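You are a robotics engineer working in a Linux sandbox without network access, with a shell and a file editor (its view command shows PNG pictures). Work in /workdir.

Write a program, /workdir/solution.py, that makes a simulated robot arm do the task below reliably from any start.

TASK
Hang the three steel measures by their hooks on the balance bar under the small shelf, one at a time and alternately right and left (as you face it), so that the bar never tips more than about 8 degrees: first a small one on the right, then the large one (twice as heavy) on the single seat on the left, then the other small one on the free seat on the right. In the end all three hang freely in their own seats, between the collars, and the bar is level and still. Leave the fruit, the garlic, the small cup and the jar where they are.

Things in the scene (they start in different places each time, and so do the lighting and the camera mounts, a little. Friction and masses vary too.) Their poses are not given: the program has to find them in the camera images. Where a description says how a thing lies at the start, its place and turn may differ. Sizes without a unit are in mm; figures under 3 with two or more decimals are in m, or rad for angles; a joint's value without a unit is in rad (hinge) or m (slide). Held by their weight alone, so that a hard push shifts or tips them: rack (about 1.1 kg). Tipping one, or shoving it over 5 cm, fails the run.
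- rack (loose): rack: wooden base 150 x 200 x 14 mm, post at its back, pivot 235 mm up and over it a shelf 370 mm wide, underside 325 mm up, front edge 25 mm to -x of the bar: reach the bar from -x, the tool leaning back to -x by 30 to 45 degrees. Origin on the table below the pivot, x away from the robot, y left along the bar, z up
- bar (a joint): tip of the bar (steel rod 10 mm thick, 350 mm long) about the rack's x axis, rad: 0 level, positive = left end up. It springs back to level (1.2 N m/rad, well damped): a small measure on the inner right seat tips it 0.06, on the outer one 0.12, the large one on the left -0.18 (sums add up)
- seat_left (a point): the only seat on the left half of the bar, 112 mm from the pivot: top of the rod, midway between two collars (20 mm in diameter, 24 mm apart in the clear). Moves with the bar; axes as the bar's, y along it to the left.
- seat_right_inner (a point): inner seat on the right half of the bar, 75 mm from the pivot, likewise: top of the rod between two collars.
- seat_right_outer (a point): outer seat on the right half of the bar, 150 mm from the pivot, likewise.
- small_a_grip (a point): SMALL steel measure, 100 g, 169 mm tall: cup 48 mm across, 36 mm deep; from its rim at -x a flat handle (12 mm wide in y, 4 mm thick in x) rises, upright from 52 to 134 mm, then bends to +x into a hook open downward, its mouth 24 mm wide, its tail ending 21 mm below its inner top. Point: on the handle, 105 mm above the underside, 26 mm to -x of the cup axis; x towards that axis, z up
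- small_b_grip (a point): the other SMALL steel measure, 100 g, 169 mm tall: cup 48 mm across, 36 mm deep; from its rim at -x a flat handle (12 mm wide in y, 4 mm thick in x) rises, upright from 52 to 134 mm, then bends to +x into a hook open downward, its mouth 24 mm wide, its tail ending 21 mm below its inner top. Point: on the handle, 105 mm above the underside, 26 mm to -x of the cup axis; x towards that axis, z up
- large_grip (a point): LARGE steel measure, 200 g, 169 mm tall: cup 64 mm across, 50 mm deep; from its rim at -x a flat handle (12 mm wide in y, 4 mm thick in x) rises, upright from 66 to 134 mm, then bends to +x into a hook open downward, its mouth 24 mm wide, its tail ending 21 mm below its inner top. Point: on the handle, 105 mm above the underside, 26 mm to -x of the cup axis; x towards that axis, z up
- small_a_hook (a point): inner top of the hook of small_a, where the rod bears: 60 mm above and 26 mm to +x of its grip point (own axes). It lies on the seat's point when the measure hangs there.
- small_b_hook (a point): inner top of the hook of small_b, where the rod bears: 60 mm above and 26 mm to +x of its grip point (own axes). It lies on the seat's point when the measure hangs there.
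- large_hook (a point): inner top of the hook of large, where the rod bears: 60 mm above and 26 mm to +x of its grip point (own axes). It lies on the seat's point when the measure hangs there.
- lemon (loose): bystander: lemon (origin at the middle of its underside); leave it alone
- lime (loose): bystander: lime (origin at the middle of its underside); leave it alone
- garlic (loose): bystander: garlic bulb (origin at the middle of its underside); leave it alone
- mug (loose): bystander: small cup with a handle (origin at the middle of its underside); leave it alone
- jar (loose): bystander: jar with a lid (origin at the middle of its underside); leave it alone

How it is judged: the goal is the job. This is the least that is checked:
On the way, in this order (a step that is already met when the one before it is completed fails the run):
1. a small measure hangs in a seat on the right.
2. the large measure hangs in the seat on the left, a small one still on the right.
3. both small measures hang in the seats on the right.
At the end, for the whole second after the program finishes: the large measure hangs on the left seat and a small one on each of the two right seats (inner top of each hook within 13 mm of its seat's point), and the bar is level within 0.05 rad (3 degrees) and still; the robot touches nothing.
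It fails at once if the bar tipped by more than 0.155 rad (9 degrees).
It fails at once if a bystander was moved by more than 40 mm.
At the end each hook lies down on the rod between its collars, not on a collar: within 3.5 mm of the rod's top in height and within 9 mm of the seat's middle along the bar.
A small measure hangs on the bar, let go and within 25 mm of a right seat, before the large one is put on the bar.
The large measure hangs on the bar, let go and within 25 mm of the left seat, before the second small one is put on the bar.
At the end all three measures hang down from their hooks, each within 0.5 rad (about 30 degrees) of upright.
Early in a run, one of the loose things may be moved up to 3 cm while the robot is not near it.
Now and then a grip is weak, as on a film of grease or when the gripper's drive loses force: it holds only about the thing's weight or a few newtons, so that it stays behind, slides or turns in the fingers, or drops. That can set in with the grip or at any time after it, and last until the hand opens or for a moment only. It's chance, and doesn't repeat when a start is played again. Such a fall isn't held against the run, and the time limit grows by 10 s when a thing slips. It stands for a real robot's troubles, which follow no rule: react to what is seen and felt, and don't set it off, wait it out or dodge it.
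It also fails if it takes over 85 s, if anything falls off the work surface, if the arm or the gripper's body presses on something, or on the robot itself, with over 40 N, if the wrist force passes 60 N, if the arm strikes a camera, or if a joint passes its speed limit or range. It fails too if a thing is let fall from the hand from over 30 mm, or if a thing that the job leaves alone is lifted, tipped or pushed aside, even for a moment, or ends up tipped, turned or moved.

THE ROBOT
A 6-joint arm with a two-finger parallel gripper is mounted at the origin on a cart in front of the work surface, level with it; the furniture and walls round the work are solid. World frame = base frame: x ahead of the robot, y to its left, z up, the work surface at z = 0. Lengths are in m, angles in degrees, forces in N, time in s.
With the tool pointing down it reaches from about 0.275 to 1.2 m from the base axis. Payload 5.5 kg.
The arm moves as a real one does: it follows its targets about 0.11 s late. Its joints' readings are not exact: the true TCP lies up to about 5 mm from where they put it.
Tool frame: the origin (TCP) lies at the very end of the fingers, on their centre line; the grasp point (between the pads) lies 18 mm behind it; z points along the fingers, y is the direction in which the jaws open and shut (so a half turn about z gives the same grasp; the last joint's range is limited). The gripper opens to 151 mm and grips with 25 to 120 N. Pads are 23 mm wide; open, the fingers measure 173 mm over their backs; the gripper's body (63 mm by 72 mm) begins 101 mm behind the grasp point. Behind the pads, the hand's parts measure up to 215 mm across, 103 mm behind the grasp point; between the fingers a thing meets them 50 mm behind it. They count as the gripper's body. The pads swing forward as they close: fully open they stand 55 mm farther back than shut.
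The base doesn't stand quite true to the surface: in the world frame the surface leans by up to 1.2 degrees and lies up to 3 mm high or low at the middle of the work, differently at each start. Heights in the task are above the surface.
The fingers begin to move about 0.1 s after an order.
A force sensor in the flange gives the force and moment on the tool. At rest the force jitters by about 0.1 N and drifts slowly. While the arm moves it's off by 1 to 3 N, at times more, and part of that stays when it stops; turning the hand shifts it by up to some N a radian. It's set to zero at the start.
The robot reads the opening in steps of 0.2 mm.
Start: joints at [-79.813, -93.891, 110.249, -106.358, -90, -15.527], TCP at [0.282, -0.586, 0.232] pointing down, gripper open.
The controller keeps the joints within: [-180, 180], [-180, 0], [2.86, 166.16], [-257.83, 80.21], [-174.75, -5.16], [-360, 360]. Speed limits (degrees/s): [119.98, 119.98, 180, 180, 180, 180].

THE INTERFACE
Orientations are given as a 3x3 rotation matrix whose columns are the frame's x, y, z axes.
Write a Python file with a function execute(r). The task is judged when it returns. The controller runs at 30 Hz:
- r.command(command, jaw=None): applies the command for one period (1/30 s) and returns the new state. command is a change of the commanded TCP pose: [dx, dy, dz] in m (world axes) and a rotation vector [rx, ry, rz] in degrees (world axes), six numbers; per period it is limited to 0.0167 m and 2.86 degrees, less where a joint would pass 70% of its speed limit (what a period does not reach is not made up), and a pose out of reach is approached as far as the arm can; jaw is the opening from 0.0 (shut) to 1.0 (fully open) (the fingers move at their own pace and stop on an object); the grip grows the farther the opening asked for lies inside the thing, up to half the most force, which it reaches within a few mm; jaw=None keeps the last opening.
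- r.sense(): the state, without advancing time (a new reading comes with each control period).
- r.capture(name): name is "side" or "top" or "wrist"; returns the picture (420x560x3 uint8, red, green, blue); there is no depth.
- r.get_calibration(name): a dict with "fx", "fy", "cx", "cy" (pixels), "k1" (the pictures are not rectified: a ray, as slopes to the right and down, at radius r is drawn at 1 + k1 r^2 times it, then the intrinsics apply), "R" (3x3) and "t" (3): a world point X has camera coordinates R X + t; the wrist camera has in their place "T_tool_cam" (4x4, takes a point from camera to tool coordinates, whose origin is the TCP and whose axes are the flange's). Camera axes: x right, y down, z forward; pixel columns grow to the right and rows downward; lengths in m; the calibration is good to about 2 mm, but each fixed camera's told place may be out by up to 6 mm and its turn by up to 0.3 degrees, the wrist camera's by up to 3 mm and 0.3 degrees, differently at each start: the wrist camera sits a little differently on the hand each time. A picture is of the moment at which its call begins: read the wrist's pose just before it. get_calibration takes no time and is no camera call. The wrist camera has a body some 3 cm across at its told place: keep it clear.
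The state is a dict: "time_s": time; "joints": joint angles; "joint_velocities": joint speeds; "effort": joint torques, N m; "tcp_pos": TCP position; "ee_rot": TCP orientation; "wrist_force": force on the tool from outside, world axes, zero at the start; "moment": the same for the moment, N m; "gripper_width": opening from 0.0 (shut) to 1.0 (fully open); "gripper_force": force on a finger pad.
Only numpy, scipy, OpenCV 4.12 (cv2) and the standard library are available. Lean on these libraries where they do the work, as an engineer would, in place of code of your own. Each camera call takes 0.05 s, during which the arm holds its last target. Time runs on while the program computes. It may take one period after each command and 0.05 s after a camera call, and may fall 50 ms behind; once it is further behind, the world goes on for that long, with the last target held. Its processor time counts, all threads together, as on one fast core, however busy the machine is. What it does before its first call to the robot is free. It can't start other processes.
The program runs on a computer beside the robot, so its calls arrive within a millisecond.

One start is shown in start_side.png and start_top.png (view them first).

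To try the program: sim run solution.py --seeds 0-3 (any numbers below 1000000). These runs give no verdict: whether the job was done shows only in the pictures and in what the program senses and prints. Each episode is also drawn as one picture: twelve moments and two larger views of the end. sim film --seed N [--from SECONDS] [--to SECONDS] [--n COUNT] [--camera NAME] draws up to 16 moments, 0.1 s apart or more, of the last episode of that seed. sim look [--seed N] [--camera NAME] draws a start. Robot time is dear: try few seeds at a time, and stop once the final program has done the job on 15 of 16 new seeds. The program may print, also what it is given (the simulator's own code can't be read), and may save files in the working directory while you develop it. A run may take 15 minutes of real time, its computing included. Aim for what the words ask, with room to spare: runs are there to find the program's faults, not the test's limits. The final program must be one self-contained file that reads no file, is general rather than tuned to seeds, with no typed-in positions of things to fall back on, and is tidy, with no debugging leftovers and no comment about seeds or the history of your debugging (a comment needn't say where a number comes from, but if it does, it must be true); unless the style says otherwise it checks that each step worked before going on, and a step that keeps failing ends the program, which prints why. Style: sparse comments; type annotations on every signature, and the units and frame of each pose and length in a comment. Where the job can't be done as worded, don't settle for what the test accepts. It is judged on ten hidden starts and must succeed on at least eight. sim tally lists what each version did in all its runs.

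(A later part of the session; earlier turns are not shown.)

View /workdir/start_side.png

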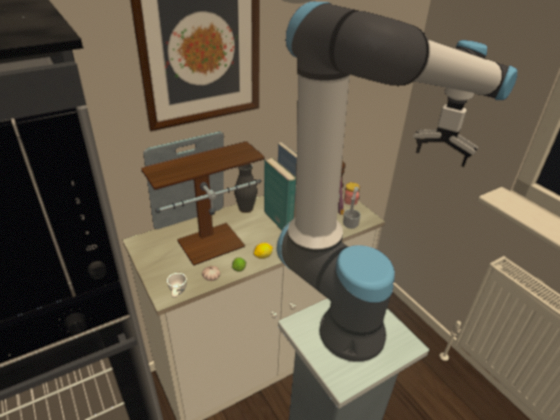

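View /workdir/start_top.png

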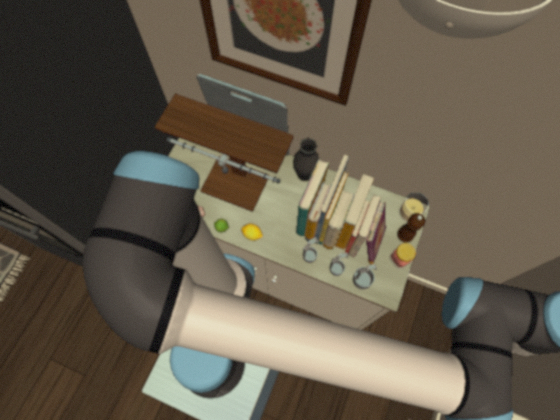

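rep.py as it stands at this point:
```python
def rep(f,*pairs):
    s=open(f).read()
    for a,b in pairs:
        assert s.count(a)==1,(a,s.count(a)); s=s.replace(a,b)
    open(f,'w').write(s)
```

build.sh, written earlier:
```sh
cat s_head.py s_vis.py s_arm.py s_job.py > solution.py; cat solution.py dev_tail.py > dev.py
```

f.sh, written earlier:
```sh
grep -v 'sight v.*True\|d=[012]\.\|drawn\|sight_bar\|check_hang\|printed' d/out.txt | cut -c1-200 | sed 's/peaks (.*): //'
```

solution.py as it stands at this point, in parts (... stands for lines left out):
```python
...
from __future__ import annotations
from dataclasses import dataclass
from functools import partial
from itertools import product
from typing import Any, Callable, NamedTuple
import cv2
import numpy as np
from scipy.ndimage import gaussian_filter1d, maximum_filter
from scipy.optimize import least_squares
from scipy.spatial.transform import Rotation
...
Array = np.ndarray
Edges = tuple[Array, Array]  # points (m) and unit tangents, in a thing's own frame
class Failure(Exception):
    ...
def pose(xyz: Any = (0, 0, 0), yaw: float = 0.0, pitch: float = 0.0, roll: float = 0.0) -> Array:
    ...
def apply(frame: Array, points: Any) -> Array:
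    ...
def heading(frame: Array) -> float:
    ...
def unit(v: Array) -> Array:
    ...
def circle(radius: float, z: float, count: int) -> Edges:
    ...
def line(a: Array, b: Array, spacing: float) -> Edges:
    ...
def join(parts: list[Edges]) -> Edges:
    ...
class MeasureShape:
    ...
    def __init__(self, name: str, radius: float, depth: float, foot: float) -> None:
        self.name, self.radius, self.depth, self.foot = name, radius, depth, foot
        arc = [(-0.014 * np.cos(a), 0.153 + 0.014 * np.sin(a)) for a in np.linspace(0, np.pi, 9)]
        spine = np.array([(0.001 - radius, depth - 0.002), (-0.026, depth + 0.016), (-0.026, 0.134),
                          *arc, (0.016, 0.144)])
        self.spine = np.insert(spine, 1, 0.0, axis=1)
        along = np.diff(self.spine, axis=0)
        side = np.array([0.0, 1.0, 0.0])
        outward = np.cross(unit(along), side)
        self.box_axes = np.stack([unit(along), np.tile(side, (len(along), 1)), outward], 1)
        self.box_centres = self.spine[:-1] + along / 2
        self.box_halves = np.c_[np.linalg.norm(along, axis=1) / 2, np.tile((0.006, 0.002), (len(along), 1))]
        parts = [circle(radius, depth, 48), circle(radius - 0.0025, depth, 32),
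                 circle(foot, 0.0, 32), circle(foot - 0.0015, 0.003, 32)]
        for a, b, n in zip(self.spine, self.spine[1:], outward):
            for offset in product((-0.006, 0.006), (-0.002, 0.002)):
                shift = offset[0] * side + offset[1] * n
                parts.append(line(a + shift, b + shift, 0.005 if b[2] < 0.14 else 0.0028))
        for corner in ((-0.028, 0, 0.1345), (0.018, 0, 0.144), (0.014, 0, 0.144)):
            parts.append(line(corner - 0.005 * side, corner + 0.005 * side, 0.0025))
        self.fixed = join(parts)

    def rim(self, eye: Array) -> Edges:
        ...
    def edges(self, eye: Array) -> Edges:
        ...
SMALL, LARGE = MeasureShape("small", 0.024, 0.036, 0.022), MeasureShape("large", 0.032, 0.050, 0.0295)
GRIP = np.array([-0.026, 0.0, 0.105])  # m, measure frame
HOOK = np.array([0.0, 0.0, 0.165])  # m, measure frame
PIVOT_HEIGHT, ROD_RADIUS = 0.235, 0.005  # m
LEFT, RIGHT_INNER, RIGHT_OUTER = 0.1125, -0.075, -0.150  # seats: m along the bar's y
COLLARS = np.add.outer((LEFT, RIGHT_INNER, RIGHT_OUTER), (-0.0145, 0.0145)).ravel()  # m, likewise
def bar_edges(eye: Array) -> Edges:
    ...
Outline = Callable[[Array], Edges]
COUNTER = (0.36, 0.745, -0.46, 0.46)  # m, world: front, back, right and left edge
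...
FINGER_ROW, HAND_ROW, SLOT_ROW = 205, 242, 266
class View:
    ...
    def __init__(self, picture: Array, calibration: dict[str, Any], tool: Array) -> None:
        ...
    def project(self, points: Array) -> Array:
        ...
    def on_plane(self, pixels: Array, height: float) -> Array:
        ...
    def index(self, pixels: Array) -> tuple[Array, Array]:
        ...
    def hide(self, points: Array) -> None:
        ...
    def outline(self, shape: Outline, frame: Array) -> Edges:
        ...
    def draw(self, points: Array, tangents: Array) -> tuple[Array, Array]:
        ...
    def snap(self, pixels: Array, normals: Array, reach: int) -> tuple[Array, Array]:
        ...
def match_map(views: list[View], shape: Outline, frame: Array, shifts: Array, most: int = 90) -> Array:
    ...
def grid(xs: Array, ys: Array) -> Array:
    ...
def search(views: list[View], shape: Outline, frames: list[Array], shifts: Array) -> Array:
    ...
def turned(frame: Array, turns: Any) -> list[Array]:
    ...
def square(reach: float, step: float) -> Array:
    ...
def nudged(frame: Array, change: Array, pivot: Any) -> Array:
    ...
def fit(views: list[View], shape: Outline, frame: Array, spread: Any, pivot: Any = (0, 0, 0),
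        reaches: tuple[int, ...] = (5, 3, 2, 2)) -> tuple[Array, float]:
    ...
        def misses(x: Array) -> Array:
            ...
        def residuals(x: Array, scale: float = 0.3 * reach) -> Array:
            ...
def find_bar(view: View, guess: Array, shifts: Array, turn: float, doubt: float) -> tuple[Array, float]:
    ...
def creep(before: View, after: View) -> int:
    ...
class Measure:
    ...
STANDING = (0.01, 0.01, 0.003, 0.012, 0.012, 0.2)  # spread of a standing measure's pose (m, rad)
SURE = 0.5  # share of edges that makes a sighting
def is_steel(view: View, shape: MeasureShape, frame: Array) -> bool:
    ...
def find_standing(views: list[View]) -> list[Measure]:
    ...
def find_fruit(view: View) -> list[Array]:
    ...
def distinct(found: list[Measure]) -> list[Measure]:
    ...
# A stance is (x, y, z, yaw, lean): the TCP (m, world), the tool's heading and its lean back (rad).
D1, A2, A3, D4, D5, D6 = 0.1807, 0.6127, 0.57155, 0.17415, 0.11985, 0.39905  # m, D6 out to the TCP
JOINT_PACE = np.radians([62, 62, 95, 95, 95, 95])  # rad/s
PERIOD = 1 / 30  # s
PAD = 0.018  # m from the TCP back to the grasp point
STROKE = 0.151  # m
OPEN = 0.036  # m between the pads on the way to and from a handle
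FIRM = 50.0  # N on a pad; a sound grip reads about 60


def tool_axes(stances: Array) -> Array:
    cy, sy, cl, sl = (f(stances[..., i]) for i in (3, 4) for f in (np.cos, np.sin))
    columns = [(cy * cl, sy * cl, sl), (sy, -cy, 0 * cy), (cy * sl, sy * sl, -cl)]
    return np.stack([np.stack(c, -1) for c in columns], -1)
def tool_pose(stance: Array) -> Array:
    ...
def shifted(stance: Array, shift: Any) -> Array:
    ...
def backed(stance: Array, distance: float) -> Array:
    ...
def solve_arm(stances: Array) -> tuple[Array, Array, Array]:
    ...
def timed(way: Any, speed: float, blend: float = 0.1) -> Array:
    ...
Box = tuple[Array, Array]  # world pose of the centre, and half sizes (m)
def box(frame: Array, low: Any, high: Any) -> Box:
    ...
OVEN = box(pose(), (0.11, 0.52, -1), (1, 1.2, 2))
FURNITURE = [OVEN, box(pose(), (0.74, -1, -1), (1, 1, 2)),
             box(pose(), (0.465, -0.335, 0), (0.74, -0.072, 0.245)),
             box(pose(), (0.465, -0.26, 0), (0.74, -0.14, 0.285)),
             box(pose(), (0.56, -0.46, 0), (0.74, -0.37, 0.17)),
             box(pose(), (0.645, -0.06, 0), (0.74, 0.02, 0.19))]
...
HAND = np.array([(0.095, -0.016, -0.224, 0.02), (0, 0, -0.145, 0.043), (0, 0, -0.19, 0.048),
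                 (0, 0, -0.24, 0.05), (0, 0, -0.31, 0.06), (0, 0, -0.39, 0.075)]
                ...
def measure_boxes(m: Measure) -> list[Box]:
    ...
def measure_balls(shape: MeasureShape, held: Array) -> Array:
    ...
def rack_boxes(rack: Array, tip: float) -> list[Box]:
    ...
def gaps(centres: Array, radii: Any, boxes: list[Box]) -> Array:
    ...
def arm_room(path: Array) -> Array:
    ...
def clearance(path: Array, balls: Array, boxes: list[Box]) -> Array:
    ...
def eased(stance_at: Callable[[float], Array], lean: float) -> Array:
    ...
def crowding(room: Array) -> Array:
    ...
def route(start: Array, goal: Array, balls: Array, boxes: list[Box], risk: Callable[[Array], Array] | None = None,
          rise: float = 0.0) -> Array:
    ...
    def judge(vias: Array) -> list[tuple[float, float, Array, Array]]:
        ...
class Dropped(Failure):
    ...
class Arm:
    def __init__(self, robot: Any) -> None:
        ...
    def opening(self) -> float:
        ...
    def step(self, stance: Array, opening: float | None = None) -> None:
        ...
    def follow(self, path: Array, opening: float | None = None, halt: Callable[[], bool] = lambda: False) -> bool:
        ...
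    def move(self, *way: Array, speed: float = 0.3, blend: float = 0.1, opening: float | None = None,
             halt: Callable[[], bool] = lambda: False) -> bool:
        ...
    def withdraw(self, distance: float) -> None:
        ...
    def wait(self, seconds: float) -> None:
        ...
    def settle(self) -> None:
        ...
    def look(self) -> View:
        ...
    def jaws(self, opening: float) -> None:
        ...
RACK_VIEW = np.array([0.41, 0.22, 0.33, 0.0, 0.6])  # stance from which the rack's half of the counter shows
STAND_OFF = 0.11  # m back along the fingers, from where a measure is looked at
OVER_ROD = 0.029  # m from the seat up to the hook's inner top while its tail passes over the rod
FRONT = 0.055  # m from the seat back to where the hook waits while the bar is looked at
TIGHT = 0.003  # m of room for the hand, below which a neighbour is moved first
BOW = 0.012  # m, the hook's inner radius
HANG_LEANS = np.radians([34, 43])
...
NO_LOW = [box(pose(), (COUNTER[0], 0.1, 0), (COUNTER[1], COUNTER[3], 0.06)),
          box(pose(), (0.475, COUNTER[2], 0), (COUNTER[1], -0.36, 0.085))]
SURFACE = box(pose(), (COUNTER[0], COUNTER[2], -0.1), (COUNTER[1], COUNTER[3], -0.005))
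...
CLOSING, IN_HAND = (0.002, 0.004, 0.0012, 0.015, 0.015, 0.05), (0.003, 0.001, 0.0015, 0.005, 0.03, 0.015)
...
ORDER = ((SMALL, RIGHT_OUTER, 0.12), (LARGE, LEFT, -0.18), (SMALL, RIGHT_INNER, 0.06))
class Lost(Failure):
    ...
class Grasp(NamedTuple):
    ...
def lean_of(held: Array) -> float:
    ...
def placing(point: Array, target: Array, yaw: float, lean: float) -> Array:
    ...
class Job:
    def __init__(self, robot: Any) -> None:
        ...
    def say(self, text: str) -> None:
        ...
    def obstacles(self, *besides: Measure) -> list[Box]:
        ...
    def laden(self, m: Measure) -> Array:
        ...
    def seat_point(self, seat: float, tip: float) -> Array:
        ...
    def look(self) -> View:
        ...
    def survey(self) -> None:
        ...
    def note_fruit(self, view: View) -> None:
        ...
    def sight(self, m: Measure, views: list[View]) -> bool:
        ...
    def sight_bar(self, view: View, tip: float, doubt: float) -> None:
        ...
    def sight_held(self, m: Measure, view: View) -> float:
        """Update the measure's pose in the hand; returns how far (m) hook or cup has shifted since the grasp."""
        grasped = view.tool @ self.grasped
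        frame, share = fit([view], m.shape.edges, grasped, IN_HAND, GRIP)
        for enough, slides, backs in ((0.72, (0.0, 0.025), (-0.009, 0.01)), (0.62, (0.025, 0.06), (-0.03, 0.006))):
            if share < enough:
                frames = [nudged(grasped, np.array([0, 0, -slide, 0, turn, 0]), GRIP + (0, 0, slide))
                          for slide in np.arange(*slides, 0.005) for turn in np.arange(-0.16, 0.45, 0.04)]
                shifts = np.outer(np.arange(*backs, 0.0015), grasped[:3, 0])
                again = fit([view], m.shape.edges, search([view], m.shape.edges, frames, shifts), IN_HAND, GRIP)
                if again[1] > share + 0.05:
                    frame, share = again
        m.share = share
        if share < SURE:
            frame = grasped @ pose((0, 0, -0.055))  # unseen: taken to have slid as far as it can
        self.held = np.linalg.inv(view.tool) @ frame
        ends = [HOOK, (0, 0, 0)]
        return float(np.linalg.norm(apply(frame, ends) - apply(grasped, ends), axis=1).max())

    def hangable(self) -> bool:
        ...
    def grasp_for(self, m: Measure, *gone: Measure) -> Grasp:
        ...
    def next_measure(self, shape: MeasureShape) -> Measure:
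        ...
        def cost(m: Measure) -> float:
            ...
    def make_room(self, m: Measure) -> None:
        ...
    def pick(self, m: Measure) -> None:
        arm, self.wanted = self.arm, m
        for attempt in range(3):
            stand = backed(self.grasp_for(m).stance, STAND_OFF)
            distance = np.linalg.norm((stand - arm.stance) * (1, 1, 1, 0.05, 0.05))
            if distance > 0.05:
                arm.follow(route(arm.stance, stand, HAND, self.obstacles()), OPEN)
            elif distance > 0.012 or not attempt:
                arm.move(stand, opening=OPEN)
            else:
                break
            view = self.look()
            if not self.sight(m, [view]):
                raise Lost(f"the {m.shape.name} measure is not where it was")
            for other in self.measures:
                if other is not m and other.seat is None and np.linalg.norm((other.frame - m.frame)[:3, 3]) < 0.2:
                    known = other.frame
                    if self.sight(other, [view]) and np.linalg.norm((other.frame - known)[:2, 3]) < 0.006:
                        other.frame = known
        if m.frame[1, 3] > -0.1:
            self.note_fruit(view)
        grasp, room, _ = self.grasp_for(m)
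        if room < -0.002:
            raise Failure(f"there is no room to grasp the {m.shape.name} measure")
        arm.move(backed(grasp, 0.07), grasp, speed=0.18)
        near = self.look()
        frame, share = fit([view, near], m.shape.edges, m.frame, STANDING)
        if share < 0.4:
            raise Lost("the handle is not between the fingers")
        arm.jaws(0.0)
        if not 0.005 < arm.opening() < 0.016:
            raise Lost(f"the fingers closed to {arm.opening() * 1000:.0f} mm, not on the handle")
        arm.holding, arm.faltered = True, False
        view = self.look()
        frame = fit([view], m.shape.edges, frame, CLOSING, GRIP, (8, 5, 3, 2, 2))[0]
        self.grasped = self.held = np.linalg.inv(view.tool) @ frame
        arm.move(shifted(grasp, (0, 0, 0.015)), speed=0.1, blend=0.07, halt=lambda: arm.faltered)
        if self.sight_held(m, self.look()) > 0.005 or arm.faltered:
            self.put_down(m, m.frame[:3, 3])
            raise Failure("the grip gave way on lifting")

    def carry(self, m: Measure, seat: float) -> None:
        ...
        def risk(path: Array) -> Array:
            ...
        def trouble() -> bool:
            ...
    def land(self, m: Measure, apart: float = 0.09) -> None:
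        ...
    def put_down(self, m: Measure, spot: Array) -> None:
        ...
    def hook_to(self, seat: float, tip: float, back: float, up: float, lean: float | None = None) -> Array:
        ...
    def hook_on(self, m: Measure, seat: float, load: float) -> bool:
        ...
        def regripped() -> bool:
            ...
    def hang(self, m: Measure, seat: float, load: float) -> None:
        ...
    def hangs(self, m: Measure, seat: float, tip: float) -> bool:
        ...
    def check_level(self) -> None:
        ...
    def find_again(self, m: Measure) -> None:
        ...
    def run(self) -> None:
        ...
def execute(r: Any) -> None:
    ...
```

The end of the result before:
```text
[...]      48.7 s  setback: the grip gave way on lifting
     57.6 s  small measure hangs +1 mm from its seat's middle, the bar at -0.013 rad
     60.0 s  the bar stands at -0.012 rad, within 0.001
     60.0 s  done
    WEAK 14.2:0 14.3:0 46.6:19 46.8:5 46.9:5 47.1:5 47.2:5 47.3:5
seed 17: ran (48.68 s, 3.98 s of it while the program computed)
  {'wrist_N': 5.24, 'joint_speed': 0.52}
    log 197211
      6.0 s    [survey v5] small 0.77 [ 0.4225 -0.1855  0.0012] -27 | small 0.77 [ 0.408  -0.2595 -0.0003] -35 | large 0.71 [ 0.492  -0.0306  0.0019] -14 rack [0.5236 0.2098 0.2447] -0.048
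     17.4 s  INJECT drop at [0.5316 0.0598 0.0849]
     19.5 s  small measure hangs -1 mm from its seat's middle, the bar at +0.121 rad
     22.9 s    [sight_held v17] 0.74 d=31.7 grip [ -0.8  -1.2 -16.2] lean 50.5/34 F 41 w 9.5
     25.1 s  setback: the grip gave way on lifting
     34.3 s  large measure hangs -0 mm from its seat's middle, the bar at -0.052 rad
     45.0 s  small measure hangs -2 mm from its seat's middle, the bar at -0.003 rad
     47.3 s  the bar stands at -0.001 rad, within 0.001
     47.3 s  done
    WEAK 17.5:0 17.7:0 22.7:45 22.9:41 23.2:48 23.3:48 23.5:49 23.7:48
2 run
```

```bash
cd /workdir; python3 - <<'E'
from rep import rep
rep('s_arm.py',("FIRM = 50.0","FIRM = 54.0"))
rep('s_job.py',("if room < -0.002:","if room < -0.008:"),
('''        frame, share = fit([view], m.shape.edges, grasped, IN_HAND, GRIP)
''','''        frame, share = fit([view], m.shape.edges, grasped, IN_HAND, GRIP)
        if share < 0.72:
            again = fit([view], m.shape.edges, view.tool @ self.held, IN_HAND, GRIP)
            frame, share = max((frame, share), again, key=lambda f: f[1])
'''))
E
sh build.sh; awk 'length>120{print FILENAME": "FNR}' solution.py; sed -n '/- the job/,$p' solution.py
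```

```bash
cd /workdir; sed -n '/- arm$/,/- the job/p' solution.py | sed -n '55,260p'
```

```text
solution.py: 976
# ---------------------------------------------------------------- the job

RACK_VIEW = np.array([0.41, 0.22, 0.33, 0.0, 0.6])  # stance from which the rack's half of the counter shows
STAND_OFF = 0.11  # m back along the fingers, from where a measure is looked at
OVER_ROD = 0.029  # m from the seat up to the hook's inner top while its tail passes over the rod
FRONT = 0.055  # m from the seat back to where the hook waits while the bar is looked at
TIGHT = 0.003  # m of room for the hand, below which a neighbour is moved first
BOW = 0.012  # m, the hook's inner radius
HANG_LEANS = np.radians([34, 43])
# Parts of the counter (m, world) that are crossed only above the height of a bystander.
NO_LOW = [box(pose(), (COUNTER[0], 0.1, 0), (COUNTER[1], COUNTER[3], 0.06)),
          box(pose(), (0.475, COUNTER[2], 0), (COUNTER[1], -0.36, 0.085))]
SURFACE = box(pose(), (COUNTER[0], COUNTER[2], -0.1), (COUNTER[1], COUNTER[3], -0.005))
# Spreads (m, rad) of a measure's pose as the fingers close on it, and from then on.
CLOSING, IN_HAND = (0.002, 0.004, 0.0012, 0.015, 0.015, 0.05), (0.003, 0.001, 0.0015, 0.005, 0.03, 0.015)
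# Shape, seat (m along the bar) and the tip (rad) that it adds to the bar.
ORDER = ((SMALL, RIGHT_OUTER, 0.12), (LARGE, LEFT, -0.18), (SMALL, RIGHT_INNER, 0.06))


class Lost(Failure):
    """The measure is not where it was thought to be."""


class Grasp(NamedTuple):
    stance: Array
    room: float  # m
    cost: float


def lean_of(held: Array) -> float:
    """The tool's lean (rad) at which a measure with pose held (tool frame) is upright."""
    return float(np.arctan2(held[0, 2], -held[2, 2]))


def placing(point: Array, target: Array, yaw: float, lean: float) -> Array:
    """The stance that brings point (m, tool frame) to target (m, world)."""
    stance = np.r_[target, yaw, lean]
    return shifted(stance, -tool_axes(stance) @ point)


class Job:
    def __init__(self, robot: Any) -> None:
        self.arm = Arm(robot)
        self.measures: list[Measure] = []
        self.wanted: Measure | None = None  # the one last reached for
        self.fruit: list[Box] = []
        self.rack = pose()  # world pose of the pivot, bar level
        self.tip = 0.0  # rad
        self.grasped = self.held = pose()  # pose of the held measure (tool frame) at the grasp, and now
        self.surface = np.zeros(2)  # the counter's height (m, world) as a line in y

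    def say(self, text: str) -> None:
        print(f"{self.arm.state['time_s']:5.1f} s  {text}")

    def obstacles(self, *besides: Measure) -> list[Box]:
        boxes = FURNITURE + NO_LOW + self.fruit + rack_boxes(self.rack, self.tip)
        return boxes + [b for m in self.measures if m not in besides for b in measure_boxes(m)]

    def laden(self, m: Measure) -> Array:
        """Balls (m, tool frame) that cover the hand and the measure in it."""
        return np.vstack([HAND, measure_balls(m.shape, self.held)])

    def seat_point(self, seat: float, tip: float) -> Array:
        """m, world."""
        return apply(self.rack @ pose(roll=tip), (0, seat, ROD_RADIUS))

    def look(self) -> View:
        """A view without the part that the shelf covers."""
        view = self.arm.look()
        shelf = product(np.linspace(-0.027, 0.11, 5), np.linspace(-0.187, 0.187, 12), (0.09, 0.108))
        view.hide(apply(self.rack, list(shelf)))
        return view

    def survey(self) -> None:
        """Sweep the camera along the counter and find the rack and the three measures."""
        sweep = [np.array([0.37, y, 0.30, -0.2, 0.18]) for y in (-0.43, -0.32, -0.21, -0.10, 0.02)] + [RACK_VIEW]
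        for direction in (1, -1):
            views = []
            for stance in sweep[::direction]:
                self.arm.move(stance, speed=0.4, blend=0.07, opening=STROKE)
                views.append(self.arm.look())
            views = views[::direction]
            middle = pose((np.mean(COUNTER[:2]), COUNTER[3] / 2, PIVOT_HEIGHT))
            spots = grid(np.arange(-0.1, 0.1, 0.004), np.arange(-0.15, 0.15, 0.004))
            self.rack, share = find_bar(views[-1], middle, spots, 0.325, 0.02)
            found = distinct([m for pair in zip(views, views[1:]) for m in find_standing(list(pair))])
            self.measures = [m for m in found if m.shape is SMALL][:2] + [m for m in found if m.shape is LARGE][:1]
            if share > SURE and len(self.measures) == 3:
                self.note_fruit(views[-2])
                feet = np.array([m.frame[:3, 3] for m in self.measures] + [self.rack[:3, 3] - (0, 0, PIVOT_HEIGHT)])
                self.surface = np.polyfit(feet[:, 1], feet[:, 2], 1)
                return
        raise Failure(f"found {len(self.measures)} measures, and {share:.0%} of the bar's outline")

    def note_fruit(self, view: View) -> None:
        self.fruit += [box(pose(), (*o.min(0)[:2], 0), (*o.max(0)[:2], 0.055))
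                       for o in find_fruit(view) if o[:, 1].min() < 0.1]

    def sight(self, m: Measure, views: list[View]) -> bool:
        """Update a standing measure's pose, which may be some 3 cm out."""
        frame, share = fit(views, m.shape.edges, m.frame, STANDING, reaches=(8, 4, 2, 2))
        if share < 0.65:
            guess = search(views, m.shape.edges, turned(m.frame, np.arange(-0.4, 0.41, 0.2)), square(0.039, 0.003))
            frame, share = max((frame, share), fit(views, m.shape.edges, guess, STANDING), key=lambda f: f[1])
        if share > SURE:
            m.frame, m.share = frame, share
        return share > SURE

    def sight_bar(self, view: View, tip: float, doubt: float) -> None:
        """Update the rack's pose and the bar's tip, expected to be tip within doubt (rad)."""
        spread = (0.004, 0.004, 0.003, doubt, 0.001, 0.02)
        guess = self.rack @ pose(roll=tip)
        bar, share = fit([view], bar_edges, guess, spread, reaches=(10, 5, 3, 2, 2))
        if share < 0.62:
            again = find_bar(view, guess, square(0.04, 0.002), 0.15, doubt)
            bar, share = max((bar, share), again, key=lambda f: f[1])
        if share < 0.45:
            raise Failure("the bar is not to be seen")
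        self.tip = float(np.arcsin(bar[2, 1]) - np.arcsin(self.rack[2, 1]))
        self.rack = bar @ pose(roll=-self.tip)

    def sight_held(self, m: Measure, view: View) -> float:
        """Update the measure's pose in the hand; returns how far (m) hook or cup has shifted since the grasp."""
        grasped = view.tool @ self.grasped
        frame, share = fit([view], m.shape.edges, grasped, IN_HAND, GRIP)
        if share < 0.72:
            again = fit([view], m.shape.edges, view.tool @ self.held, IN_HAND, GRIP)
            frame, share = max((frame, share), again, key=lambda f: f[1])
        for enough, slides, backs in ((0.72, (0.0, 0.025), (-0.009, 0.01)), (0.62, (0.025, 0.06), (-0.03, 0.006))):
            if share < enough:
                frames = [nudged(grasped, np.array([0, 0, -slide, 0, turn, 0]), GRIP + (0, 0, slide))
                          for slide in np.arange(*slides, 0.005) for turn in np.arange(-0.16, 0.45, 0.04)]
                shifts = np.outer(np.arange(*backs, 0.0015), grasped[:3, 0])
                again = fit([view], m.shape.edges, search([view], m.shape.edges, frames, shifts), IN_HAND, GRIP)
                if again[1] > share + 0.05:
                    frame, share = again
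        m.share = share
        if share < SURE:
            frame = grasped @ pose((0, 0, -0.055))  # unseen: taken to have slid as far as it can
        self.held = np.linalg.inv(view.tool) @ frame
        ends = [HOOK, (0, 0, 0)]
        return float(np.linalg.norm(apply(frame, ends) - apply(grasped, ends), axis=1).max())

    def hangable(self) -> bool:
        """Whether the fingers are still low enough on the handle to pass under the rod."""
        pads = apply(np.linalg.inv(self.held), (0, 0, -PAD))
        return bool(pads[2] < GRIP[2] + 0.017 and pads[0] < GRIP[0] + 0.009 and 0.1 < lean_of(self.held) < 0.97)

    def grasp_for(self, m: Measure, *gone: Measure) -> Grasp:
        """The grasp on the handle whose lean leaves room and suits the bar, were the measures in gone away."""
        options = [placing(np.array([0, 0, -PAD]), apply(m.frame, GRIP), heading(m.frame), lean)
                   for lean in np.radians(np.arange(12, 45, 2))]
        paths = [[backed(g, d) for d in np.linspace(0, STAND_OFF, 6)] + [shifted(g, (0, 0, 0.03))] for g in options]
        room = clearance(np.vstack(paths), HAND, self.obstacles(m, *gone)).reshape(len(options), -1).min(1)
        costs = crowding(room + 0.005) + [((g[4] - 0.62) / 0.15) ** 2 for g in options]
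        best = costs.argmin()
        return Grasp(options[best], room[best], costs[best])

    def next_measure(self, shape: MeasureShape) -> Measure:
        """The standing measure of this shape that leaves the easiest grasps, and rather the nearer one."""
        standing = [m for m in self.measures if m.seat is None]

        def cost(m: Measure) -> float:
            then = sum(self.grasp_for(other, m).cost for other in standing if other.shape is not shape)
            return self.grasp_for(m).cost + then - 25 * m.frame[1, 3]

        return min((m for m in standing if m.shape is shape), key=cost)

    def make_room(self, m: Measure) -> None:
        """Stand aside a measure that keeps the hand from m."""
        for other in self.measures:
            if other is not m and other.seat is None:
                if self.grasp_for(m).room < TIGHT < self.grasp_for(m, other).room:
                    self.say(f"moving a {other.shape.name} measure out of the way")
                    self.pick(other)
                    self.land(other, apart=0.12)

    def pick(self, m: Measure) -> None:
        arm, self.wanted = self.arm, m
        for attempt in range(3):
            stand = backed(self.grasp_for(m).stance, STAND_OFF)
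            distance = np.linalg.norm((stand - arm.stance) * (1, 1, 1, 0.05, 0.05))
            if distance > 0.05:
                arm.follow(route(arm.stance, stand, HAND, self.obstacles()), OPEN)
            elif distance > 0.012 or not attempt:
                arm.move(stand, opening=OPEN)
            else:
                break
            view = self.look()
            if not self.sight(m, [view]):
                raise Lost(f"the {m.shape.name} measure is not where it was")
            for other in self.measures:
                if other is not m and other.seat is None and np.linalg.norm((other.frame - m.frame)[:3, 3]) < 0.2:
                    known = other.frame
                    if self.sight(other, [view]) and np.linalg.norm((other.frame - known)[:2, 3]) < 0.006:
                        other.frame = known
        if m.frame[1, 3] > -0.1:
            self.note_fruit(view)
        grasp, room, _ = self.grasp_for(m)
        if room < -0.008:
            raise Failure(f"there is no room to grasp the {m.shape.name} measure")
        arm.move(backed(grasp, 0.07), grasp, speed=0.18)
        near = self.look()
        frame, share = fit([view, near], m.shape.edges, m.frame, STANDING)
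        if share < 0.4:
            raise Lost("the handle is not between the fingers")
        arm.jaws(0.0)
        if not 0.005 < arm.opening() < 0.016:
            raise Lost(f"the fingers closed to {arm.opening() * 1000:.0f} mm, not on the handle")
        arm.holding, arm.faltered = True, False
        view = self.look()
        frame = fit([view], m.shape.edges, frame, CLOSING, GRIP, (8, 5, 3, 2, 2))[0]
        self.grasped = self.held = np.linalg.inv(view.tool) @ frame
        arm.move(shifted(grasp, (0, 0, 0.015)), speed=0.1, blend=0.07, halt=lambda: arm.faltered)
        if self.sight_held(m, self.look()) > 0.005 or arm.faltered:
            self.put_down(m, m.frame[:3, 3])
            raise Failure("the grip gave way on lifting")

    def carry(self, m: Measure, seat: float) -> None:
        """Take the held measure in front of a seat, keeping it low, upright and over the counter."""
        arm = self.arm

        def risk(path: Array) -> Array:
            foot = path[:, :3] + tool_axes(path) @ self.held[:3, 3]
            overhang = np.maximum(COUNTER[0] + 0.045 - foot[:, 0], 0)
            tilt = path[:, 4] - lean_of(self.held)
            return 15 * np.maximum(foot[:, 2] - 0.03, 0) + (overhang / 0.02) ** 2 + (tilt / 0.3) ** 2

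        def trouble() -> bool:
            bar_is_nearer = arm.stance[1] > 0.06 or np.linalg.norm((goal - arm.stance)[:2]) < 0.1
            return arm.weak > 4 and not bar_is_nearer if arm.weak else arm.faltered

        for _ in range(3):
            goal = self.hook_to(seat, self.tip, FRONT, OVER_ROD)
            arm.faltered = False
            path = route(arm.stance, goal, self.laden(m), self.obstacles(m) + [SURFACE], risk, rise=0.012)
            if arm.follow(path, halt=trouble):
                return
            if arm.weak:
                break
            self.sight_held(m, self.look())
            if not self.hangable():
                break
        raise Failure("the grip gave way on the way to the bar")

    def land(self, m: Measure, apart: float = 0.09) -> None:
        """Stand the held measure on the nearest free spot of the counter, rather apart (m) from the others."""
        arm = self.arm
        here = apply(tool_pose(arm.stance), self.held[:3, 3])
        spots = np.vstack([grid(np.array([0.41, 0.42]), np.arange(-0.41, 0.0, 0.01)), m.frame[:3, 3]])
        spots[:-1, 2] = np.polyval(self.surface, spots[:-1, 1])
        yaw = float(np.clip(arm.stance[3], -0.9, -0.6))
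        stances = np.array([placing(self.held[:3, 3], s, yaw, min(lean_of(self.held), 0.75)) for s in spots])
        stances[-1] = placing(self.held[:3, 3], spots[-1], heading(m.frame), stances[-1, 4])
        balls, boxes = self.laden(m), self.obstacles(m)
        costs = np.linalg.norm(spots - here, axis=1) + 0.02 * crowding(clearance(stances, balls, boxes))
        for other in self.measures:
            if other is not m and other.seat is None:
                costs += 20 * np.maximum(apart - np.linalg.norm(spots - other.frame[:3, 3], axis=1), 0)
        best = costs.argmin()
        over = shifted(stances[best], (0, 0, np.clip(here[2] - spots[best, 2], 0.02, 0.03)))
        path = timed([arm.stance, over], 0.25)
        if clearance(path, balls, boxes).min() < 0.008:
            path = route(arm.stance, over, balls, boxes + [SURFACE])
        arm.follow(path)
        self.sight_held(m, self.look())
        self.put_down(m, spots[best])

    def put_down(self, m: Measure, spot: Array) -> None:
        """Lower the held measure until it stands on spot (m, world), let go and draw back."""
        arm = self.arm
        held = self.held if m.share > SURE else self.grasped
        lean = float(np.clip(lean_of(held), arm.stance[4] - 0.1, arm.stance[4] + 0.1))
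        goal = eased(partial(placing, held[:3, 3], spot + (0, 0, 0.001), arm.stance[3]), lean)
        weight = arm.state["wrist_force"][2]
        for stance in timed([arm.stance, goal], 0.035, 0.05):
            arm.step(stance)
            if arm.state["wrist_force"][2] - weight > 5:
                arm.step(np.r_[arm.state["tcp_pos"], stance[3:]])
                break
        m.frame = pose(spot, arm.stance[3])
        arm.settle()
        arm.withdraw(STAND_OFF)

    def hook_to(self, seat: float, tip: float, back: float, up: float, lean: float | None = None) -> Array:
        """The stance with the hook back and up its own axis (m) from a seat when the bar stands at tip (rad)."""
        target = self.seat_point(seat, tip) - back * self.rack[:3, 0] - (0, 0, BOW)
        return eased(partial(placing, apply(self.held, HOOK - (0, 0, BOW + up)), target, heading(self.rack)),
                     lean or float(np.clip(lean_of(self.held), *HANG_LEANS)))

    def hook_on(self, m: Measure, seat: float, load: float) -> bool:
        """From in front of the seat, lay the hook on the rod; False, back in front, if it shifted in the hand."""
        arm = self.arm
        view = self.look()
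        arm.faltered = False
        self.sight_held(m, view)
        if not self.hangable():
            raise Failure("the measure has slid too far in the fingers")
        self.sight_bar(view, self.tip, 0.01)
        front, near, over = (self.hook_to(seat, self.tip, back, OVER_ROD) for back in (FRONT, 0.03, 0.0))

        def regripped() -> bool:
            return arm.faltered and not arm.weak

        try:
            if (arm.move(near, over, speed=0.12, blend=0.07, halt=regripped)
                    and (creep(view, self.look()) == 0 or arm.weak)):
                upright = float(np.clip(lean_of(self.held), 0.4, HANG_LEANS[1]))
                if arm.move(self.hook_to(seat, self.tip, 0.0, 0.0),
                            self.hook_to(seat, self.tip + 0.6 * load, 0.0, 0.0, upright),
                            speed=0.06, blend=0.06, halt=regripped):
                    return True
        except Dropped:
            return True
        above_rod = np.linalg.norm((arm.stance - over)[:2]) < 0.012
        if above_rod and (arm.opening() < 0.007 or arm.stance[2] < over[2] - OVER_ROD + 0.006):
            return True  # the hook is down on the rod already: drawing back would pull the rack along
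        rise = (0, 0, 0.018) - 0.006 * self.rack[:3, 0]
        arm.move(*([over, shifted(over, rise)] if above_rod else []), shifted(front, (0, 0, rise[2])), speed=0.08, blend=0.05)
        return False

    def hang(self, m: Measure, seat: float, load: float) -> None:
        """Carry the held measure to a seat, where it will tip the bar by load (rad), and leave it there."""
        arm = self.arm
        self.carry(m, seat)
        if not any(self.hook_on(m, seat, load) for _ in range(3)):
            raise Failure("the measure keeps shifting in the hand")
        arm.settle()
        arm.jaws(OPEN)
        clear = backed(shifted(arm.stance, -0.025 * self.rack[:3, 0]), 0.015)
        away = clear[:3] + (0, 0, 0.025) - 0.03 * self.rack[:3, 0]
        arm.move(clear, eased(partial(placing, np.zeros(3), away, clear[3]), 0.62), speed=0.18)
        tip = self.tip + load
        for _ in range(3):
            if self.hangs(m, seat, tip):
                m.seat = seat
                return
            arm.wait(0.4)
        raise Lost(f"the {m.shape.name} measure does not hang in its seat")

    def hangs(self, m: Measure, seat: float, tip: float) -> bool:
        """Whether the measure is seen in its seat, with the bar near tip (rad)."""
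        view = self.look()
        self.sight_bar(view, tip, 0.02)
        point = self.seat_point(seat, self.tip)
        guess = pose(point, heading(self.rack)) @ pose(-HOOK)
        frames = [nudged(guess, np.array([0, 0, 0, roll, swing, 0]), HOOK)
                  for roll in np.arange(-0.12, 0.13, 0.04) for swing in np.arange(-0.2, 0.21, 0.04)]
        shifts = np.outer(np.arange(-0.008, 0.009, 0.001), self.rack[:3, 1])
        frame, share = fit([view], m.shape.edges, search([view], m.shape.edges, frames, shifts),
                           (0.003, 0.004, 0.003, 0.08, 0.08, 0.08), HOOK)
        miss = (apply(frame, HOOK) - point) @ self.rack[:3, :3]
        if share < SURE or np.abs(miss).max() > 0.009 or abs(self.tip - tip) > 0.045:
            return False
        m.frame, m.share = frame, share
        self.say(f"{m.shape.name} measure hangs {miss[1] * 1000:+.0f} mm from its seat's middle, "
                 f"the bar at {self.tip:+.3f} rad")
        return True

    def check_level(self) -> None:
        """From in front of the rack, watch the whole bar until it is still."""
        arm = self.arm
        arm.follow(route(arm.stance, RACK_VIEW, HAND, self.obstacles()))
        tips = []
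        while len(tips) < 3 or (np.ptp(tips[-3:]) > 0.006 and len(tips) < 10):
            arm.wait(0.4)
            self.sight_bar(self.look(), self.tip, 0.03)
            tips.append(self.tip)
        self.say(f"the bar stands at {self.tip:+.3f} rad, within {np.ptp(tips[-3:]):.3f}")
        if abs(self.tip) > 0.04:
            raise Failure("the bar is not level")

    def find_again(self, m: Measure) -> None:
        """Look along the counter, starting near the hand, for a measure that has gone astray."""
        arm = self.arm
        arm.withdraw(0.05)
        last = float(np.clip(arm.stance[1], -0.38, 0.3))
        others = [o.frame[:3, 3] for o in self.measures if o is not m and o.seat is None]
        for middle in (last, last - 0.22, last + 0.22):
            views = []
            for y in np.clip((middle - 0.05, middle + 0.05), -0.45, 0.36):
                stance = np.array([0.37, y, 0.28, -0.2 if y < 0.05 else 0.0, 0.25 if y < 0.05 else 0.4])
                arm.follow(route(arm.stance, stance, HAND, self.obstacles()), OPEN)
                views.append(self.look())
            for seen in distinct(find_standing(views)):
                known = any(np.linalg.norm(seen.frame[:3, 3] - o) < 0.04 for o in others)
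                if seen.shape is m.shape and seen.share > 0.62 and not known:
                    m.frame = seen.frame
                    return
        raise Failure(f"the {m.shape.name} measure is not standing on the counter")

    def run(self) -> None:
        self.survey()
        for shape, seat, load in ORDER:
            for _ in range(5):
                try:
                    if self.arm.holding:
                        self.land(self.wanted)
                    m = self.next_measure(shape)
                    self.make_room(m)
                    self.pick(m)
                    self.hang(m, seat, load)
                    break
                except Failure as failure:
                    self.say(f"setback: {failure}")
                    if isinstance(failure, (Dropped, Lost)):
                        self.find_again(self.wanted)
            else:
                raise Failure(f"five tries did not get the {shape.name} measure onto the bar")
        self.check_level()


def execute(r: Any) -> None:
    job = Job(r)
    try:
        job.run()
        job.say("done")
    except Failure as failure:
        job.say(f"stopped: {failure}")
```

```text
    """One stance per period along the stances in way, at up to speed (m/s), rounded over blend (s)."""
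    dense = np.vstack([np.linspace(a, b, 8, endpoint=False) for a, b in zip(way, way[1:])] + [way[-1]])
    steps = np.diff(dense, axis=0)
    lasts = np.fmax.reduce([np.linalg.norm(steps[:, :3], axis=1) / speed,
                            np.linalg.norm(steps[:, 3:], axis=1) / 1.1,
                            (np.abs((np.diff(solve_arm(dense)[0], axis=0) + np.pi) % (2 * np.pi) - np.pi)
                             / JOINT_PACE).max(1)])
    clock = np.r_[0, np.cumsum(lasts + 1e-9)]
    margin = int(np.ceil(2 * blend / PERIOD))
    ticks = np.arange(-margin, np.ceil(clock[-1] / PERIOD) + margin + 1) * PERIOD
    path = np.stack([np.interp(ticks, clock, column) for column in dense.T], 1)
    return gaussian_filter1d(path, blend / PERIOD, axis=0, mode="nearest", radius=margin)[1:]


Box = tuple[Array, Array]  # world pose of the centre, and half sizes (m)


def box(frame: Array, low: Any, high: Any) -> Box:
    """The box between corners low and high (m, in frame)."""
    return frame @ pose(np.add(low, high) / 2), np.subtract(high, low) / 2


# The room's fixed furniture (m, world): oven, back wall, books, pepper mill and vase.
OVEN = box(pose(), (0.11, 0.52, -1), (1, 1.2, 2))
FURNITURE = [OVEN, box(pose(), (0.74, -1, -1), (1, 1, 2)),
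             box(pose(), (0.465, -0.335, 0), (0.74, -0.072, 0.245)),
             box(pose(), (0.465, -0.26, 0), (0.74, -0.14, 0.285)),
             box(pose(), (0.56, -0.46, 0), (0.74, -0.37, 0.17)),
             box(pose(), (0.645, -0.06, 0), (0.74, 0.02, 0.19))]
# Balls (x, y, z, radius: m, tool frame) that cover the camera and the nearly shut hand.
HAND = np.array([(0.095, -0.016, -0.224, 0.02), (0, 0, -0.145, 0.043), (0, 0, -0.19, 0.048),
                 (0, 0, -0.24, 0.05), (0, 0, -0.31, 0.06), (0, 0, -0.39, 0.075)]
                + [(0, s * y, z, radius) for s in (-1, 1) for y, z, radius in
                   ((0.02, -0.012, 0.012), (0.026, -0.038, 0.016), (0.036, -0.068, 0.02), (0.028, -0.105, 0.023))])


def measure_boxes(m: Measure) -> list[Box]:
    radius = 0.9 * m.shape.radius
    return [box(m.frame, (-radius, -radius, 0), (radius, radius, m.shape.depth)),
            box(m.frame, (-0.028, -0.006, 0), (-0.02, 0.006, 0.14)),
            box(m.frame, (-0.024, -0.006, 0.14), (0.018, 0.006, 0.169))]


def measure_balls(shape: MeasureShape, held: Array) -> Array:
    """Balls (m, tool frame) that cover a measure whose pose in the tool frame is held."""
    centres = np.vstack([circle(shape.radius - 0.012, z, 6)[0] for z in (0.012, shape.depth - 0.01)]
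                        + [[(-0.026, 0, 0.075), (-0.01, 0, 0.156), (0.007, 0, 0.154)]])
    return np.c_[apply(held, centres), np.full(len(centres), 0.013)]


def rack_boxes(rack: Array, tip: float) -> list[Box]:
    """Shelf, post, base, pendulum and bar of a rack whose pivot has the world pose rack."""
    return [box(rack, (-0.025, -0.185, 0.09), (0.11, 0.185, 0.11)),
            box(rack, (0.04, -0.025, -0.235), (0.09, 0.025, 0.09)),
            box(rack, (-0.06, -0.1, -0.235), (0.1, 0.1, -0.221)),
            box(rack, (-0.02, -0.018, -0.075), (0.04, 0.018, 0.015)),
            box(rack @ pose(roll=tip), (-0.01, -0.185, -0.01), (0.01, 0.185, 0.01))]


def gaps(centres: Array, radii: Any, boxes: list[Box]) -> Array:
    """Least distance (m) between the balls of each step (steps x balls x 3, world) and the boxes."""
    least = np.full(len(centres), np.inf)
    for frame, half in boxes:
        beyond = np.abs((centres - frame[:3, 3]) @ frame[:3, :3]) - half
        outside = np.sqrt((np.maximum(beyond, 0) ** 2).sum(2)) + np.minimum(beyond.max(2), 0)
        least = np.minimum(least, (outside - radii).min(1))
    return least


def arm_room(path: Array) -> Array:
    """Room (m) at each stance between elbow and oven, and before the arm folds or meets its base axis."""
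    joints, elbow, side = solve_arm(path)
    elbows = elbow[:, None] + np.array([0.04, 0.12, 0.19])[:, None] * side[:, None]
    folding = 0.4 * np.minimum(np.radians(165) - joints[:, 2], joints[:, 1] + np.radians(172))
    off_axis = np.linalg.norm((path[:, :3] - D6 * tool_axes(path)[:, :, 2])[:, :2], axis=1) - D4 - 0.012
    return np.nan_to_num(np.minimum.reduce([gaps(elbows, 0.085, [OVEN]), folding, off_axis]), nan=-0.1)


def clearance(path: Array, balls: Array, boxes: list[Box]) -> Array:
    """Room (m) at each stance of path for balls (tool frame) and for the arm."""
    centres = path[:, None, :3] + balls[:, :3] @ tool_axes(path).transpose(0, 2, 1)
    return np.minimum(gaps(centres, balls[:, 3], boxes), arm_room(path))


def eased(stance_at: Callable[[float], Array], lean: float) -> Array:
    """The stance at lean (rad), or at as much less as it takes to give the arm room."""
    options = np.array([stance_at(lean - less) for less in np.arange(0, 0.3, 0.02)])
    return options[np.minimum(arm_room(options), 0.015).argmax()]


def crowding(room: Array) -> Array:
    """A cost that grows as room (m) falls below 22 mm."""
    return (np.maximum(0.022 - room, 0) / 0.007) ** 3


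def route(start: Array, goal: Array, balls: Array, boxes: list[Box], risk: Callable[[Array], Array] | None = None,
          rise: float = 0.0) -> Array:
    """A timed path to goal, first up by rise (m), that trades time against crowding and risk."""
    first = shifted(start, (0, 0, rise))

    def judge(vias: Array) -> list[tuple[float, float, Array, Array]]:
        paths = [timed([start, first, *via, goal], 0.33) for via in vias]
        samples = np.vstack([p[::3] for p in paths])
        room = clearance(samples, balls, boxes)
        cost = 1 + crowding(room) + (risk(samples) if risk else 0)
        cuts = np.cumsum([0] + [len(p[::3]) for p in paths[:-1]])
        return list(zip(np.add.reduceat(cost, cuts), np.minimum.reduceat(room, cuts), vias, paths))

    seeds = [np.linspace(first, goal, 5)[1:4]]
    for lane, height, lean, along in product((0.38, 0.42), (first[2], 0.2, 0.29), (None, 0.3), (0.0, 0.25)):
        via = first + np.outer((along, 0.5, 1 - along), goal - first)
        via[:, 0] = np.minimum(via[:, 0], lane)
        via[:, 2] = np.maximum(height, (first[2], 0, goal[2]))
        if lean:
            via[:, 4] = lean
        else:
            via[:, 3] = np.where(via[:, 1] < 0.05, np.minimum(via[:, 3], -0.6), via[:, 3])
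        seeds.append(via)
    best = min(judge(np.array(seeds)), key=lambda c: c[0])
    random = np.random.default_rng(0)
    for scale in (1.0, 1.0, 0.7, 0.7, 0.5, 0.3):
        noise = random.normal(size=(16, 3, 5)) * (random.random((16, 3, 5)) < 0.35)
        best = min([best] + judge(best[2] + scale * noise * (0.025, 0.04, 0.04, 0.2, 0.1)), key=lambda c: c[0])
    if best[1] < min(0.0, *clearance(np.array([start, goal]), balls, boxes)) - 0.003:
        raise Failure("there is no free way for the arm")
    return best[3]


class Dropped(Failure):
    """The measure has left the fingers."""


class Arm:
    def __init__(self, robot: Any) -> None:
        self.robot = robot
        self.calibration = robot.get_calibration("wrist")
        self.state = robot.sense()
        self.stance = np.r_[self.state["tcp_pos"], np.arctan2(*self.state["ee_rot"][1::-1, 0]), 0.0]
        self.holding = False
        self.weak = 0  # periods for which the grip has now been weak
        self.faltered = False  # the grip has been weak since this was last cleared

    def opening(self) -> float:
        """Between the pads (m)."""
        return self.state["gripper_width"] * STROKE

    def step(self, stance: Array, opening: float | None = None) -> None:
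        turn = Rotation.from_matrix(tool_axes(stance) @ tool_axes(self.stance).T).as_rotvec(degrees=True)
        self.state = self.robot.command(np.r_[stance[:3] - self.stance[:3], turn],
                                        None if opening is None else opening / STROKE)
        self.stance = stance
        self.weak = self.weak + 1 if self.holding and self.state["gripper_force"] < FIRM else 0
        self.faltered |= self.weak > 0

    def follow(self, path: Array, opening: float | None = None, halt: Callable[[], bool] = lambda: False) -> bool:
        """Follow path; False if it was cut short because halt came true."""
        room = arm_room(path)
        if room.min() < min(0.0, room[0]) - 0.003:
            raise Failure("the arm has no room for this move")
        before = self.state["wrist_force"]
        for i, stance in enumerate(path):
            self.step(stance, opening)
            if np.linalg.norm(self.state["wrist_force"] - before) > 20:
                for back in path[max(i - 10, 0):i][::-1]:
                    self.step(back)
                raise Failure("the hand ran into something")
            dropped = self.holding and self.opening() < 0.003
            if dropped or halt():
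                for at in i + np.cumsum(np.linspace(0.85, 0.15, 6)):
                    self.step(np.array([np.interp(at, np.arange(len(path)), column) for column in path.T]))
                if dropped:
                    self.holding = False
                    raise Dropped("the measure slipped out of the fingers")
                return False
        return True

    def move(self, *way: Array, speed: float = 0.3, blend: float = 0.1, opening: float | None = None,
             halt: Callable[[], bool] = lambda: False) -> bool:
        return self.follow(timed([self.stance, *way], speed, blend), opening, halt)

    def withdraw(self, distance: float) -> None:
        """Open the hand and draw it back by distance (m)."""
        self.jaws(OPEN)
        here = self.stance
        self.move(eased(lambda lean: backed(np.r_[here[:4], lean], distance), here[4]), speed=0.2)

    def wait(self, seconds: float) -> None:
        self.follow(np.tile(self.stance, (round(seconds / PERIOD), 1)))

    def settle(self) -> None:
        for _ in range(12):
            if np.abs(self.state["joint_velocities"]).max() < 0.6:
                break
            self.step(self.stance)

    def look(self) -> View:
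        self.settle()
        self.state = self.robot.sense()
        tool = np.eye(4)
        tool[:3, :3], tool[:3, 3] = self.state["ee_rot"], self.state["tcp_pos"]
        return View(self.robot.capture("wrist"), self.calibration, tool)

    def jaws(self, opening: float) -> None:
        """Order an opening (m) and wait until the fingers stand."""
        self.holding = False
        history = []
```

```bash
cd /workdir; python3 - <<'E'
from rep import rep
import re
s=open('s_arm.py').read().replace('seeds','drafts');open('s_arm.py','w').write(s)
def doc(f,items):
    s=open(f).read()
    for name,text in items.items():
        m=re.search(r'^( *)def '+name+r'\((?:[^:]|:(?!\n))*?:\n',s,re.M);assert m,name
        assert not s[m.end():].lstrip().startswith('"""'),name
        s=s[:m.end()]+m[1]+'    """'+text+'"""\n'+s[m.end():]
    open(f,'w').write(s)
doc('s_head.py',{'pose':'A pose from a position (m) and angles (rad) in its parent frame.','apply':"points (m, in frame) in frame's parent."})
doc('s_vis.py',{'circle':'A level circle about the z axis (m, own frame).','line':'Edge points from a to b (m, own frame), spacing (m) apart.','rim':"The cup's rim (m, own frame), alike from every eye.",'outline':"The edges in sight (m, own frame) of a shape with the world pose frame.",'grid':'All points (m, world) with these x and y, at z = 0.','is_steel':'Whether the cup at the world pose frame is grey inside.'})
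doc('s_arm.py',{'tool_axes':"The tool's axes (world) at each stance.",'tool_pose':"The tool's world pose at stance.",'measure_boxes':'Cup, handle and hook (m, measure frame) as world boxes.','step':'One period towards stance, with the pads ordered to opening (m).','move':'Go through the stances in way; speed (m/s) and blend (s) as in timed, opening in m.'})
doc('s_job.py',{'pick':'Grasp a standing measure and lift it by 15 mm; if the grip gives way, stand it back.','note_fruit':'Add world boxes (m) round fruit that lies outside NO_LOW.'})
rep('s_job.py',('"""m, world."""','"""Top of the rod (m, world) at seat (m along the bar) with the bar at tip (rad)."""'),
("np.radians([34, 43])\n","np.radians([34, 43])  # least and most lean of the tool under the shelf\n"),
('''        rise = (0, 0, 0.018) - 0.006 * self.rack[:3, 0]
        arm.move(*([over, shifted(over, rise)] if above_rod else []), shifted(front, (0, 0, rise[2])), speed=0.08, blend=0.05)
''','''        rise = np.array([0, 0, 0.018])  # m, world: the measure may hang lower than it did
        way = [over, shifted(over, rise - 0.006 * self.rack[:3, 0])] if above_rod else []
        arm.move(*way, shifted(front, rise), speed=0.08, blend=0.05)
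'''))
rep('s_vis.py',("        self.name, self.radius, self.depth, self.foot = name, radius, depth, foot\n","        self.name, self.depth = name, depth  # m\n        self.radius, self.foot = radius, foot  # m, at the cup's rim and at its underside\n"))
E
sh build.sh; awk 'length>120{print FILENAME": "FNR}' solution.py; wc -l solution.py; sim run solution.py --seeds 100-107 > d/out.txt; sh f.sh
```

```text
1093 solution.py
seed 100: ran (44.81 s, 3.44 s of it while the program computed)
  {'wrist_N': 6.29, 'joint_speed': 0.53}
     19.2 s  small measure hangs -1 mm from its seat's middle, the bar at +0.118 rad
     29.1 s  large measure hangs +0 mm from its seat's middle, the bar at -0.055 rad
     41.2 s  small measure hangs +0 mm from its seat's middle, the bar at +0.000 rad
     43.5 s  the bar stands at -0.001 rad, within 0.000
     43.5 s  done
seed 101: ran (53.12 s, 4.02 s of it while the program computed)
  {'wrist_N': 14.47, 'joint_speed': 0.52}
     17.7 s  small measure hangs -2 mm from its seat's middle, the bar at +0.120 rad
     23.9 s  setback: the grip gave way on lifting
     33.1 s  large measure hangs -1 mm from its seat's middle, the bar at -0.049 rad
     40.3 s  setback: the grip gave way on lifting
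     49.3 s  small measure hangs -2 mm from its seat's middle, the bar at -0.000 rad
     51.8 s  the bar stands at +0.001 rad, within 0.001
     51.8 s  done
seed 102: ran (53.61 s, 3.24 s of it while the program computed)
  {'wrist_N': 5.71, 'joint_speed': 0.52}
     17.1 s  small measure hangs -2 mm from its seat's middle, the bar at +0.124 rad
     23.9 s  setback: the grip gave way on lifting
     28.2 s  setback: the grip gave way on lifting
     38.3 s  large measure hangs -0 mm from its seat's middle, the bar at -0.052 rad
     49.9 s  small measure hangs -1 mm from its seat's middle, the bar at -0.002 rad
     52.3 s  the bar stands at -0.005 rad, within 0.000
     52.3 s  done
seed 103: ran (42.82 s, 3.45 s of it while the program computed)
  {'wrist_N': 3.83, 'joint_speed': 0.53}
     17.9 s  small measure hangs -0 mm from its seat's middle, the bar at +0.118 rad
     27.9 s  large measure hangs +0 mm from its seat's middle, the bar at -0.055 rad
     39.0 s  small measure hangs -1 mm from its seat's middle, the bar at -0.003 rad
     41.5 s  the bar stands at -0.001 rad, within 0.001
     41.5 s  done
seed 104: ran (44.63 s, 3.59 s of it while the program computed)
  {'wrist_N': 4.53, 'joint_speed': 0.52}
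     17.5 s  small measure hangs -1 mm from its seat's middle, the bar at +0.116 rad
     29.6 s  large measure hangs -1 mm from its seat's middle, the bar at -0.057 rad
     41.0 s  small measure hangs +1 mm from its seat's middle, the bar at +0.003 rad
     43.3 s  the bar stands at +0.002 rad, within 0.000
     43.3 s  done
seed 105: ran (50.78 s, 4.58 s of it while the program computed)
  {'wrist_N': 3.93, 'joint_speed': 0.52}
     15.8 s  setback: the grip gave way on lifting
     24.8 s  small measure hangs -1 mm from its seat's middle, the bar at +0.113 rad
     34.8 s  large measure hangs +1 mm from its seat's middle, the bar at -0.057 rad
     47.1 s  small measure hangs -1 mm from its seat's middle, the bar at -0.006 rad
     49.4 s  the bar stands at -0.006 rad, within 0.000
     49.4 s  done
seed 106: ran (55.67 s, 4.1 s of it while the program computed)
  {'wrist_N': 6.17, 'joint_speed': 0.52}
     15.1 s  setback: the grip gave way on lifting
     20.6 s  setback: the grip gave way on lifting
     29.8 s  small measure hangs -2 mm from its seat's middle, the bar at +0.125 rad
     41.1 s  large measure hangs -1 mm from its seat's middle, the bar at -0.043 rad
     51.8 s  small measure hangs -2 mm from its seat's middle, the bar at +0.006 rad
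     54.3 s  the bar stands at +0.007 rad, within 0.000
     54.3 s  done
seed 107: ran (54.59 s, 3.88 s of it while the program computed)
  {'wrist_N': 5.68, 'joint_speed': 0.52}
     19.4 s  small measure hangs +1 mm from its seat's middle, the bar at +0.122 rad
     25.6 s  setback: the grip gave way on lifting
     34.8 s  large measure hangs +0 mm from its seat's middle, the bar at -0.049 rad
     41.8 s  setback: the grip gave way on lifting
     50.8 s  small measure hangs -0 mm from its seat's middle, the bar at +0.001 rad
     53.2 s  the bar stands at +0.002 rad, within 0.001
     53.2 s  done
8 run
```

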